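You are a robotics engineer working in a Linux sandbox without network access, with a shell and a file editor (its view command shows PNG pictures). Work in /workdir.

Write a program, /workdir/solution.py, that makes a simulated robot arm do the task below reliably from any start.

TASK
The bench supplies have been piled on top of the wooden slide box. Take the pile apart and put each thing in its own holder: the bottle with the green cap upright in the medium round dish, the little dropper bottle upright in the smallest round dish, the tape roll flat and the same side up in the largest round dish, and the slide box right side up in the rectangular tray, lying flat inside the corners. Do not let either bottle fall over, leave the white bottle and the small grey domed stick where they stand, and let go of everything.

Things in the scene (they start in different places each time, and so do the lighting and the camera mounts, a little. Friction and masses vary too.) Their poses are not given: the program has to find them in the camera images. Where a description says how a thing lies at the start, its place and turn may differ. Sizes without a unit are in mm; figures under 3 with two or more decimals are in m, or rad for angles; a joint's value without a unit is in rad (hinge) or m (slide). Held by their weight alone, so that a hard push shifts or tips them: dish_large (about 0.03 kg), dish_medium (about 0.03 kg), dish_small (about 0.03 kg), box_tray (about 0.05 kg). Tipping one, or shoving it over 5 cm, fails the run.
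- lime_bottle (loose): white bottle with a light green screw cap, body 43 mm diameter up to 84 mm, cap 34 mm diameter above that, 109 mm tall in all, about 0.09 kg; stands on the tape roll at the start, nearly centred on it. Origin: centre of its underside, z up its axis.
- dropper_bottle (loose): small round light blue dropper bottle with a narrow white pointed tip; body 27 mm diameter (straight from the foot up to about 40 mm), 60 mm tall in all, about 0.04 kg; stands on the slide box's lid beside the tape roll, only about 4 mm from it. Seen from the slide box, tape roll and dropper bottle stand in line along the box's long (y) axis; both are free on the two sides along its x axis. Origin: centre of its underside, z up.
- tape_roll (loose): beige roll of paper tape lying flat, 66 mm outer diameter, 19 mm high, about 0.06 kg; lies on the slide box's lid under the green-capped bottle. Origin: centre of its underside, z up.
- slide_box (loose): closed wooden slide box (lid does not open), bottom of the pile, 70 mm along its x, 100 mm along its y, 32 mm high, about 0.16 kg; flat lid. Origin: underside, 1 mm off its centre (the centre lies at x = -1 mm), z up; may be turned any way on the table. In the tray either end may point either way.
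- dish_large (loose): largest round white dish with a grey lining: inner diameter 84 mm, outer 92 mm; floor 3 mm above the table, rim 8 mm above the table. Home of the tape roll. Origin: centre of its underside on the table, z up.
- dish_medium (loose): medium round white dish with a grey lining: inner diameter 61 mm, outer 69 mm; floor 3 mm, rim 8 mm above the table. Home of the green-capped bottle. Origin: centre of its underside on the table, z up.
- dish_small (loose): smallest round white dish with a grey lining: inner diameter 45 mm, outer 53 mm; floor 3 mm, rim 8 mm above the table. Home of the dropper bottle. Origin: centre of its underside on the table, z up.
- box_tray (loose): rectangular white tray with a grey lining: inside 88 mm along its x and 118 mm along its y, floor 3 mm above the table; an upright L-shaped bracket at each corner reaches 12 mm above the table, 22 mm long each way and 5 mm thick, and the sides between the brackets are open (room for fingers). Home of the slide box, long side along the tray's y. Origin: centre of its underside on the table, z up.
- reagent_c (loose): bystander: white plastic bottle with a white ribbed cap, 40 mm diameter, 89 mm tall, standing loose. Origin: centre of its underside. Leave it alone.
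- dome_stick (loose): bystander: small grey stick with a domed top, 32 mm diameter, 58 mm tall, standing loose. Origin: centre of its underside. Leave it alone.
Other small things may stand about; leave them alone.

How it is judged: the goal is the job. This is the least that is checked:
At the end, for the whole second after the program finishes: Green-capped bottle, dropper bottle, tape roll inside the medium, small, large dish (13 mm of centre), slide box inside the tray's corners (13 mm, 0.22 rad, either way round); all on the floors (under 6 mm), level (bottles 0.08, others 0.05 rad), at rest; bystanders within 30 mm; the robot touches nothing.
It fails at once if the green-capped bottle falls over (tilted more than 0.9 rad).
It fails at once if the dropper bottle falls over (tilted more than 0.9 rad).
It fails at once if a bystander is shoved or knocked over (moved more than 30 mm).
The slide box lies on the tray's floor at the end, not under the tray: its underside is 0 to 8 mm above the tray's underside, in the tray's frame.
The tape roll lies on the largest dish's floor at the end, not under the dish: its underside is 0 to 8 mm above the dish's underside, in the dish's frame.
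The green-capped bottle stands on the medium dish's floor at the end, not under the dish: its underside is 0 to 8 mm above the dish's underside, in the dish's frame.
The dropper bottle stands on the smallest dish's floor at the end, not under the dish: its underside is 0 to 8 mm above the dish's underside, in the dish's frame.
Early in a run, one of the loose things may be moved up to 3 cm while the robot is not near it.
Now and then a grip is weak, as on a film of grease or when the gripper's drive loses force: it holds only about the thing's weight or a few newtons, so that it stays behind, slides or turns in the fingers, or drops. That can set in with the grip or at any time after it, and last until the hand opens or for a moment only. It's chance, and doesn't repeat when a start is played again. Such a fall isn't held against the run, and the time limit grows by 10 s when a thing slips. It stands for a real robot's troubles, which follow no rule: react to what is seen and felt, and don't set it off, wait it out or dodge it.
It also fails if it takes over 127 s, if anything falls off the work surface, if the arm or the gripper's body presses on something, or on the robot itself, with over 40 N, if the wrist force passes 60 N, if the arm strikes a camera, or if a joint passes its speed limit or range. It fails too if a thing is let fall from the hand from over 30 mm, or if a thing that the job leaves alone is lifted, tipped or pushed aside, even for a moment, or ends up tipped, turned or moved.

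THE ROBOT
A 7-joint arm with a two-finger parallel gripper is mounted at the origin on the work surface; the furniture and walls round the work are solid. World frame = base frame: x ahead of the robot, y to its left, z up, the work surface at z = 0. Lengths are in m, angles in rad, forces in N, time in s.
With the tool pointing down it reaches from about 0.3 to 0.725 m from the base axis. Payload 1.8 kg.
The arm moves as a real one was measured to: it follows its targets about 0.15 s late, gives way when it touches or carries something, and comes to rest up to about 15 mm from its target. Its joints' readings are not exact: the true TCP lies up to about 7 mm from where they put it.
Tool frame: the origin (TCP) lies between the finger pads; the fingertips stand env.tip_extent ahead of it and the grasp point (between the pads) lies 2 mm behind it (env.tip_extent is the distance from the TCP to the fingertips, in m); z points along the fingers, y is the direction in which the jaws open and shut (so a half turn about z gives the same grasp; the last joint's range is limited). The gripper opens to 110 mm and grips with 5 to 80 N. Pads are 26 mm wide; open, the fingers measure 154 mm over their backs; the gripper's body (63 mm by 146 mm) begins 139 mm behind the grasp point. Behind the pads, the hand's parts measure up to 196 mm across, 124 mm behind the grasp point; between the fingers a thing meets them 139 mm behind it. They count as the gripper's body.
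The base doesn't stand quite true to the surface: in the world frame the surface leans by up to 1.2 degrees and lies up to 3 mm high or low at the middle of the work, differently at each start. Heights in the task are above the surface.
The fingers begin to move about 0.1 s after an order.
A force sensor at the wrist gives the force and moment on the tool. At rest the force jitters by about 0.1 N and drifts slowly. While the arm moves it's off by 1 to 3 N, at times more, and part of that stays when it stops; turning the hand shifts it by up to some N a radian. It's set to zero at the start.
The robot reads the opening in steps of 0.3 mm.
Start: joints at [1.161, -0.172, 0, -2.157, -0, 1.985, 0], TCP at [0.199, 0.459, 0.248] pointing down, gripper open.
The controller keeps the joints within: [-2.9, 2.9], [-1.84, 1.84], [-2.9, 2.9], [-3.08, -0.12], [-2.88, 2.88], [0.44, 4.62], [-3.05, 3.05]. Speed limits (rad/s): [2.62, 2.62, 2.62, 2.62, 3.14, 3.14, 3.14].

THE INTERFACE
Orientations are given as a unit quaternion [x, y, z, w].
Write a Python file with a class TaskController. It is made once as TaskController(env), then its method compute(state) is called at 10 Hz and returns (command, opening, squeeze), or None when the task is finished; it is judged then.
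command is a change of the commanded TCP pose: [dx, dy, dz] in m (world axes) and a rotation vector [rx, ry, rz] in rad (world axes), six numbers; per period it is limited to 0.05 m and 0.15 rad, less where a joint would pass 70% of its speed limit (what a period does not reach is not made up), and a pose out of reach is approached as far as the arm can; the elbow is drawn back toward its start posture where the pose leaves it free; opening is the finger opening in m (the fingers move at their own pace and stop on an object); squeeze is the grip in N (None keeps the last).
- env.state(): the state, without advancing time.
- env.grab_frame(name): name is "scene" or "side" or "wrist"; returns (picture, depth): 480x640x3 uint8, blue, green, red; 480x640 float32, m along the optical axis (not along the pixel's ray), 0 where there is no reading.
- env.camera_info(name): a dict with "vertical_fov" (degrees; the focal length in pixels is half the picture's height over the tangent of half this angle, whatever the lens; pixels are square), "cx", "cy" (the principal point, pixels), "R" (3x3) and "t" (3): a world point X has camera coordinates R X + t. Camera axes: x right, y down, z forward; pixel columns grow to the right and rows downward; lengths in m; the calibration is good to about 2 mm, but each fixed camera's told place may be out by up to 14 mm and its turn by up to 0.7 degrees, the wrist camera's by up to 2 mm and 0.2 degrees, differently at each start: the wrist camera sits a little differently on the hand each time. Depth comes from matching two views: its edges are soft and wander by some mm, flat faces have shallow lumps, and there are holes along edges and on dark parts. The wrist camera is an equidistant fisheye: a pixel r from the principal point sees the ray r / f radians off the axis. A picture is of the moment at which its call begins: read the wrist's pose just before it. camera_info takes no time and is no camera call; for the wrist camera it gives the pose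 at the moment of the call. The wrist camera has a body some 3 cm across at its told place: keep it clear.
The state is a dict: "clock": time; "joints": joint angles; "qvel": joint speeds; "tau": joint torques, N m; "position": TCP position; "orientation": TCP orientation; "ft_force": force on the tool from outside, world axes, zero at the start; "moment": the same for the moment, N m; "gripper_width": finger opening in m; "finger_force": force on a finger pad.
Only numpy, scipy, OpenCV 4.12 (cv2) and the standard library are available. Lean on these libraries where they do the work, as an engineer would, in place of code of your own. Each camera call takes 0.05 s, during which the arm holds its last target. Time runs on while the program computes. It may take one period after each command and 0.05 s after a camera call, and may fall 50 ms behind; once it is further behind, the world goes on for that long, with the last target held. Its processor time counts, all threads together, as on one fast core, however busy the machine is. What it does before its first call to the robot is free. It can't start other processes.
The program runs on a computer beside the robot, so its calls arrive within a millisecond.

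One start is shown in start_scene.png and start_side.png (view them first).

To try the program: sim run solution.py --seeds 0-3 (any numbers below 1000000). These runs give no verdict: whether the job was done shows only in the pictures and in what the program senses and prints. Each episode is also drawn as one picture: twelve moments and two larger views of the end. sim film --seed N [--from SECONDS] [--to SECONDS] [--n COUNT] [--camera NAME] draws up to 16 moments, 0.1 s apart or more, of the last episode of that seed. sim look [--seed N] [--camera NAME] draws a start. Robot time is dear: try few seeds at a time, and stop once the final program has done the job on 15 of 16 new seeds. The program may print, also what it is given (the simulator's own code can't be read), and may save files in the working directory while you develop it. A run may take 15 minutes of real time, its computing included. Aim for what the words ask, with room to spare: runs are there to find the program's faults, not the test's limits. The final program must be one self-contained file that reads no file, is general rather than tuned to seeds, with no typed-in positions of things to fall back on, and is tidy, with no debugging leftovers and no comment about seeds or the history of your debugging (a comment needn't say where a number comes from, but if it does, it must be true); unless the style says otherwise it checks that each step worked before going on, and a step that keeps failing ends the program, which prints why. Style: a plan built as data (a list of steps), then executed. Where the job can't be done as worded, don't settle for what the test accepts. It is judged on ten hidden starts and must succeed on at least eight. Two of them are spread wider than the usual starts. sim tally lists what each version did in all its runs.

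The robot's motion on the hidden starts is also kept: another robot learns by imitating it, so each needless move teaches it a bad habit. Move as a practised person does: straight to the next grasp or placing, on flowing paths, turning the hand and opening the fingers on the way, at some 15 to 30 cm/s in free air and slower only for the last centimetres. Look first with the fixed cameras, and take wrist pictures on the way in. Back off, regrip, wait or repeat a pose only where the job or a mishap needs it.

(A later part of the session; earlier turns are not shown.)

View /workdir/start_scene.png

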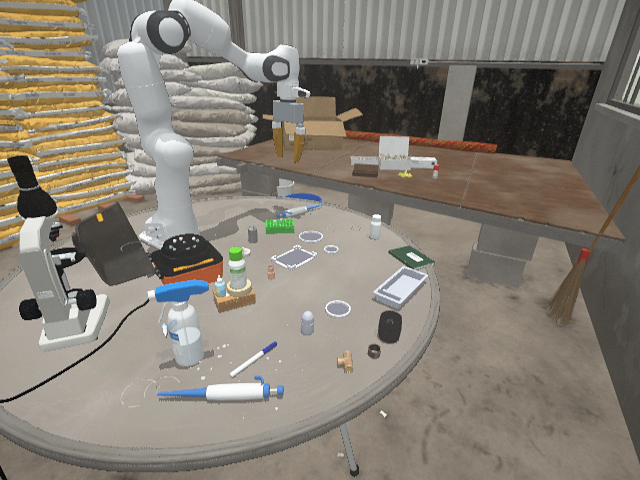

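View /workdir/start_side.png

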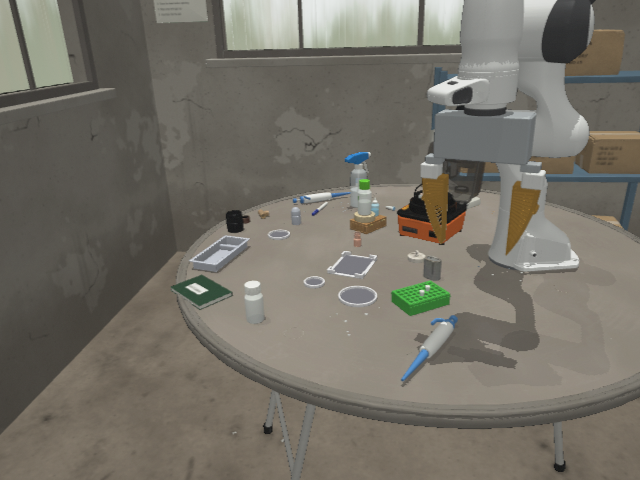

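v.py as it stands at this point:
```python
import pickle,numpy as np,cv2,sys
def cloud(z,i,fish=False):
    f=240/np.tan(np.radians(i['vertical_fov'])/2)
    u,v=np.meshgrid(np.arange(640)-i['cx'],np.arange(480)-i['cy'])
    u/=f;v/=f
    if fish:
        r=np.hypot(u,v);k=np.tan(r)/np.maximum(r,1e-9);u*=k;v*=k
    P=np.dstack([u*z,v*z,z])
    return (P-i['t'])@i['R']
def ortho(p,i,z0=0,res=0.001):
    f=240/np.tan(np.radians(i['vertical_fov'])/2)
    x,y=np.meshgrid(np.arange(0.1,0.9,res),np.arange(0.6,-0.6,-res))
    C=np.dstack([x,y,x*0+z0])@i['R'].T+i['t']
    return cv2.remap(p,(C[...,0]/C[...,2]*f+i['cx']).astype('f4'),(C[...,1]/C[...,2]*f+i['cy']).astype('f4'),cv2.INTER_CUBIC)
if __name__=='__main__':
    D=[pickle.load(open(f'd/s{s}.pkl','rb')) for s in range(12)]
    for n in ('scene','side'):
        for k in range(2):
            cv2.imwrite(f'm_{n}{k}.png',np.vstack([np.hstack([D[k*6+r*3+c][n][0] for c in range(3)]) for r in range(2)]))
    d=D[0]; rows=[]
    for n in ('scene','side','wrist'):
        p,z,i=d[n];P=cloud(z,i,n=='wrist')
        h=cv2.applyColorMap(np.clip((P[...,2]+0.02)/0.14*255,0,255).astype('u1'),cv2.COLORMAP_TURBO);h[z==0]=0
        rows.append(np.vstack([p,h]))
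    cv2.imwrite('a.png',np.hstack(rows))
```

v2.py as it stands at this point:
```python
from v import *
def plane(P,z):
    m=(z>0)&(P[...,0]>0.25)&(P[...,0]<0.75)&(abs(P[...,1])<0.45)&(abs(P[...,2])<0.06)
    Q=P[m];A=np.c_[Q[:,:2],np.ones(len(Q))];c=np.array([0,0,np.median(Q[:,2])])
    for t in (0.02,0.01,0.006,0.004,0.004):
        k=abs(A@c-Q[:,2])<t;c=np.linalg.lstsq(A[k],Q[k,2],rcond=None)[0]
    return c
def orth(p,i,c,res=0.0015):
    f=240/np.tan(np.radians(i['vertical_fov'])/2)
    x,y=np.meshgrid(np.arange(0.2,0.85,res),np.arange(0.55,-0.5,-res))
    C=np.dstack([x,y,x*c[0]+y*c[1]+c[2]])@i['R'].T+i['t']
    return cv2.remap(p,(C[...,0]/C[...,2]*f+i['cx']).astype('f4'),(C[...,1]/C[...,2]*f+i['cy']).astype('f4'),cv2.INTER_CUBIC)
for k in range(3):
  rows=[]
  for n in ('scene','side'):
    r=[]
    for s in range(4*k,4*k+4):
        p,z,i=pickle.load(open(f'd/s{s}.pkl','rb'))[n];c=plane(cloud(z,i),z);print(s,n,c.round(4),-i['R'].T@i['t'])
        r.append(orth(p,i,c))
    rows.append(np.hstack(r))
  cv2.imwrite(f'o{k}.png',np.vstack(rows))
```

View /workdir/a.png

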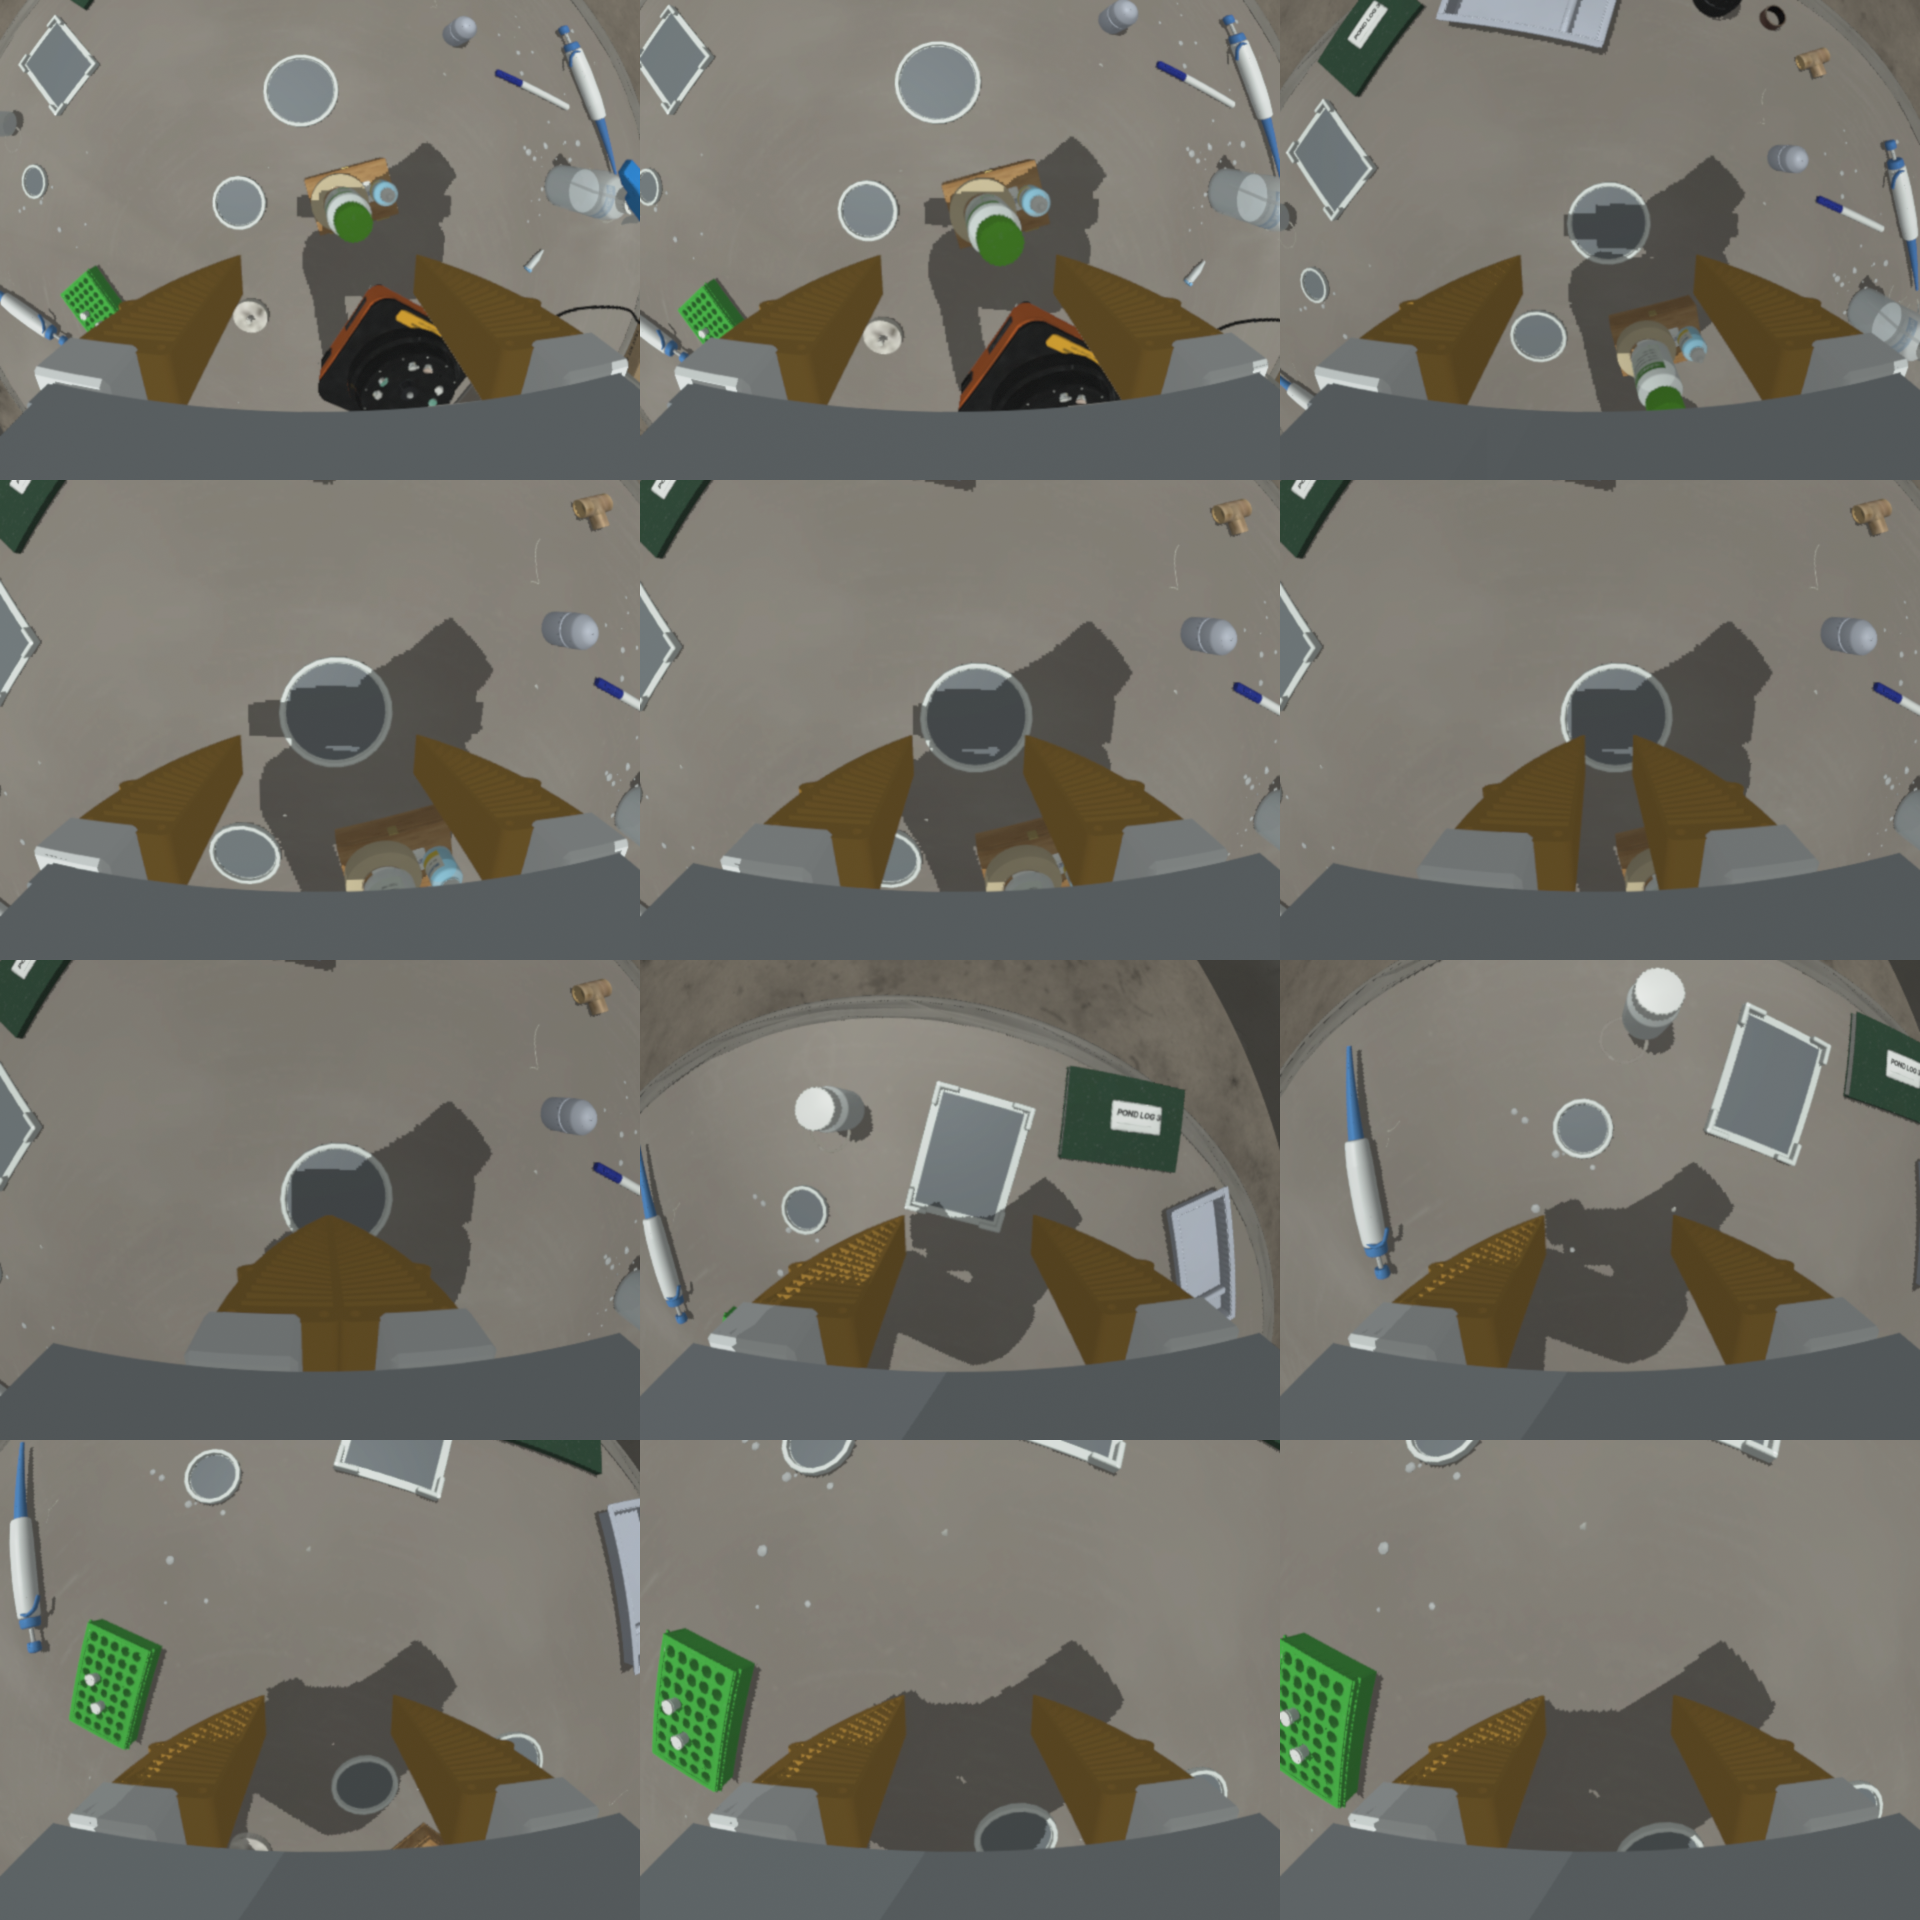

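```bash
cd /workdir; cat > v4.py <<'E'
from v import *
import glob
from scipy.spatial.transform import Rotation as Ro
exec(open('v2.py').read().split('for k in range(3)')[0])
np.set_printoptions(precision=1,suppress=True,linewidth=200)
F=[pickle.load(open(f,'rb')) for f in sorted(glob.glob('d/exf*'))]
for k,(tag,p,z,i,st) in enumerate(F):
    P=cloud(z,i,True);c=plane(P,z);h=P[...,2]-P[...,0]*c[0]-P[...,1]*c[1]-c[2]
    q=p.astype('f4')+2
    g=(q[...,1]>1.3*q[...,2])&(q[...,2]>1.3*q[...,0])&(h>.154)&(z>0)
    print(k,tag,c*1e3,'z@touch %.1f'%((c@[.457,.147,1])*1e3),st['position']*1e3,(P[g].mean(0)*1e3,np.median(h[g])*1e3,g.sum()) if g.sum()>50 else '')
tag,p,z,i,st=F[14];P=cloud(z,i,True);R=Ro.from_quat(st['orientation']).as_matrix();T=(P-st['position'])@R*1e3
print('cam',(-i['R'].T@i['t']-st['position'])@R*1e3)
m=(z>0)&(z<.235)&(T[...,2]<25)&(abs(T[...,0])<45)
q=p.astype('f4')+2;o=q[...,2]>1.8*q[...,0]
for a in range(20,-170,-10):
  for nm,mm in (('o',o),('g',~o)):
    k=m&mm&(T[...,2]<a)&(T[...,2]>a-10)
    if k.sum()>20: print(a,nm,k.sum(),'x',np.percentile(T[k][:,0],[2,50,98]),'y-',np.percentile(T[k][:,1],[1]),'y+',np.percentile(T[k][:,1],[99]),np.percentile(abs(T[k][:,1]),[2]))
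rows=[]
for k in (11,12,25):
    tag,p,z,i,st=F[k];P=cloud(z,i,True);c=plane(P,z);h=P[...,2]-P[...,0]*c[0]-P[...,1]*c[1]-c[2]
    q=p.astype('f4')+2;ch=np.log(q[...,0]/q[...,2]);ch-=np.median(ch[abs(h)<.003])
    H=cv2.applyColorMap(np.clip((h+.005)/(.17 if k<20 else .02)*255,0,255).astype('u1'),cv2.COLORMAP_TURBO);H[z==0]=0
    C=cv2.applyColorMap(np.clip(ch*150+170,0,255).astype('u1'),cv2.COLORMAP_TURBO)
    rows.append(np.hstack([cv2.resize(x[110:290,250:450],None,fx=3,fy=3,interpolation=cv2.INTER_NEAREST) for x in (p,H,C)]))
    if k==12:
        for nm,(u,v) in dict(box=(330,180),boxsh=(385,230),tape=(345,186),tapesh=(318,215),drop=(396,190),cap=(360,240),dish=(228,210),table=(150,100),tsh=(340,290)).items(): print(nm,p[v,u],ch[v,u].round(2),h[v,u]*1e3)
cv2.imwrite('a.png',np.vstack(rows))
E
python3 v4.py
```

View /workdir/a.png

```text
0 mv [ 2.4 19.2  3.2] z@touch 7.1 [199.3 458.7 246.6] 
1 mv [ 2.4 19.2  3.2] z@touch 7.1 [208.5 448.1 244.9] 
2 mv [ 2.4 19.1  3.4] z@touch 7.3 [223.5 413.6 247.2] 
3 mv [ 1.9 18.4  4.1] z@touch 7.7 [245.9 362.1 249.6] 
4 mv [ 1.6 18.4  4.6] z@touch 8.1 [273.3 296.7 252.9] 
5 mv [ 0.8 17.5  5.6] z@touch 8.5 [303.4 223.9 256.6] (array([425.2, -95.1, 163.4]), np.float64(158.50674782485206), np.int64(366))
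6 mv [ 1.4 17.2  5.8] z@touch 9.0 [334.  149.4 260.2] (array([423.2, -90.4, 164.3]), np.float64(158.62375221313766), np.int64(483))
7 mv [ 2.8 16.7  5.6] z@touch 9.4 [358.6  78.2 260.5] (array([426.6, -99.7, 163.8]), np.float64(158.77056497010727), np.int64(675))
8 mv [ 3.7 16.2  5.6] z@touch 9.6 [378.7  17.3 265.9] (array([ 427.2, -101.9,  164.3]), np.float64(158.89195186119792), np.int64(833))
9 mv [ 4.9 15.6  5.3] z@touch 9.8 [396.7 -33.7 267.8] (array([ 427.6, -103.4,  164.6]), np.float64(158.9698682200753), np.int64(958))
10 mv [ 5.  14.8  5.4] z@touch 9.9 [408.3 -69.  268.9] (array([ 428.3, -104.3,  165.2]), np.float64(158.97709788722534), np.int64(963))
11 rest [ 5.2 14.4  5.5] z@touch 10.0 [413.6 -81.  269.6] (array([ 427.8, -103.9,  166. ]), np.float64(158.8878890247509), np.int64(1013))
12 rest [ 5.8 14.3  4.9] z@touch 9.6 [416.3 -81.8 210.4] (array([ 428.4, -104.4,  165.6]), np.float64(159.07737515589696), np.int64(1423))
13 rest [ 5.3 12.7  4.7] z@touch 9.0 [563.6 -49.6 207.8] (array([ 445.2, -104.5,  167.8]), np.float64(158.11746837212982), np.int64(215))
14 rest [ 3.7 11.7  4.7] z@touch 8.1 [557.1 -48.4  99.2] 
15 op [ 4.5 11.7  4.1] z@touch 7.9 [561.4 -47.6 100.6] 
16 op [ 5.1 11.7  3.7] z@touch 7.8 [561.3 -47.6 100.5] 
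17 op [ 5.3 11.7  3.6] z@touch 7.7 [561.4 -47.6 100.6] 
18 mv [ 4.5 11.7  4.1] z@touch 7.9 [562.  -45.2 100.9] 
19 mv [ 4.3 12.4  4.3] z@touch 8.1 [570.1 -15.8 106.2] 
20 mv [ 5.4 13.4  3.5] z@touch 8.0 [583.4  41.3 118. ] 
21 mv [ 6.3 14.3  2.9] z@touch 7.8 [593.3 113.  133.5] 
22 mv [ 6.6 14.7  2.6] z@touch 7.8 [603.5 184.2 148.9] 
23 mv [ 6.9 14.4  2.6] z@touch 7.9 [612.5 242.5 161.2] 
24 mv [ 7.2 13.7  2.8] z@touch 8.0 [618.4 277.7 167.9] 
25 rest [ 7.3 13.6  2.8] z@touch 8.2 [622.7 280.5 168.3] 
26 mv [ 7.2 13.5  2.9] z@touch 8.2 [621.6 281.3 167.9] 
27 mv [ 6.8 13.7  3. ] z@touch 8.1 [578.8 289.9 156.6] 
28 mv [ 5.7 15.   3.1] z@touch 8.0 [510.9 295.7 145.3] 
29 rest [ 4.9 16.1  3.1] z@touch 7.8 [460.9 297.8 138.1] 
30 rest [ 2.2 14.4  5.1] z@touch 8.2 [459.2 148.3 138.5] 
31 rest [ 1.5 13.   4.7] z@touch 7.3 [457.2 146.8  47.9] 
32 touch [ 1.3 13.   4.3] z@touch 6.8 [456.9 146.8  21.8] 
cam [  72.4   -5.2 -203.4]
20 o 92 x [-16.    2.4  12.4] y- [-59.6] y+ [81.5] [54.]
20 g 51 x [-20.9   2.5   9.7] y- [-139.2] y+ [96.5] [53.2]
10 o 433 x [-15.9   5.9  12.7] y- [-63.4] y+ [80.] [52.6]
10 g 31 x [-34.2  -1.4  11.1] y- [-151.1] y+ [120.5] [53.2]
0 o 638 x [-15.3   8.1  12.3] y- [-79.5] y+ [77.4] [52.8]
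0 g 22 x [-40.5   6.2  12.6] y- [-172.6] y+ [116.6] [60.7]
-10 o 781 x [-12.9   9.1  12.4] y- [-76.4] y+ [78.4] [53.2]
-10 g 29 x [-40.6  -3.7  12.9] y- [-153.3] y+ [115.7] [57.9]
-20 o 917 x [-13.    9.7  12.2] y- [-80.3] y+ [79.9] [53.1]
-20 g 30 x [-40.4  -2.9   9. ] y- [-146.2] y+ [123.8] [55.6]
-30 o 1124 x [-15.2  10.4  12.3] y- [-83.2] y+ [82.1] [53.]
-30 g 23 x [-41.4 -19.3   8.7] y- [-170.9] y+ [115.1] [56.3]
-40 o 1404 x [-12.5  10.9  12.5] y- [-82.9] y+ [84.5] [52.9]
-40 g 22 x [-44.  -19.5  10.1] y- [-172.2] y+ [128.8] [61.8]
-50 o 1735 x [-12.1  11.1  12.6] y- [-84.7] y+ [87.4] [52.9]
-50 g 32 x [-36.9   5.5  10.3] y- [-167.3] y+ [133.6] [62.8]
-60 o 2167 x [-12.   11.2  12.5] y- [-90.1] y+ [92.8] [53.1]
-60 g 36 x [-44.1 -20.2  10.2] y- [-155.8] y+ [176.5] [22.1]
-70 o 2452 x [-11.2  11.5  12.6] y- [-88.7] y+ [91.2] [53.1]
-70 g 37 x [-31.   -0.8  11.2] y- [-131.4] y+ [134.8] [37.7]
-80 o 3037 x [-11.   11.6  12.8] y- [-88.8] y+ [91.6] [53.]
-80 g 38 x [-39.2  -1.4   9.9] y- [-156.3] y+ [146.2] [21.5]
-90 o 3438 x [-10.5  11.6  12.9] y- [-89.8] y+ [91.7] [52.8]
-90 g 54 x [-20.9   3.8  10.6] y- [-131.6] y+ [138.6] [1.6]
-100 o 4316 x [-6.6  5.3 12.8] y- [-81.7] y+ [73.2] [52.9]
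-100 g 1710 x [-5.  13.1 14.5] y- [-97.6] y+ [103.] [64.4]
-110 o 60 x [-3.5 -0.7  4. ] y- [-60.6] y+ [60.8] [45.4]
-110 g 3512 x [-0.7 13.4 14.6] y- [-94.1] y+ [95.9] [63.6]
-120 g 3681 x [ 6.6 13.  14.6] y- [-95.7] y+ [94.6] [56.1]
-130 g 624 x [ 7.8 15.8 19.8] y- [-94.2] y+ [85.8] [2.4]
-140 g 9518 x [20.9 23.6 24.6] y- [-68.1] y+ [68.9] [1.1]
-150 g 21802 x [22.6 23.7 24.8] y- [-66.3] y+ [65.7] [1.]
-160 g 10209 x [11.9 23.4 24.8] y- [-73.1] y+ [63.4] [1.5]
box [ 88 114 128] -0.27 38.99361645820945
boxsh [50 74 88] -0.45 28.132917910509565
tape [155 191 202] -0.16 50.95104004042183
tapesh [ 89 109 115] -0.15 51.32579667423471
drop [201 182 132] 0.51 70.03118835083055
cap [ 34 111  59] -0.43 158.42640790653917
dish [137 135 126] 0.18 3.5172751185802924
table [125 135 138] 0.0 -0.8944085613935941
tsh [73 78 80] 0.01 0.37673866021841873
```

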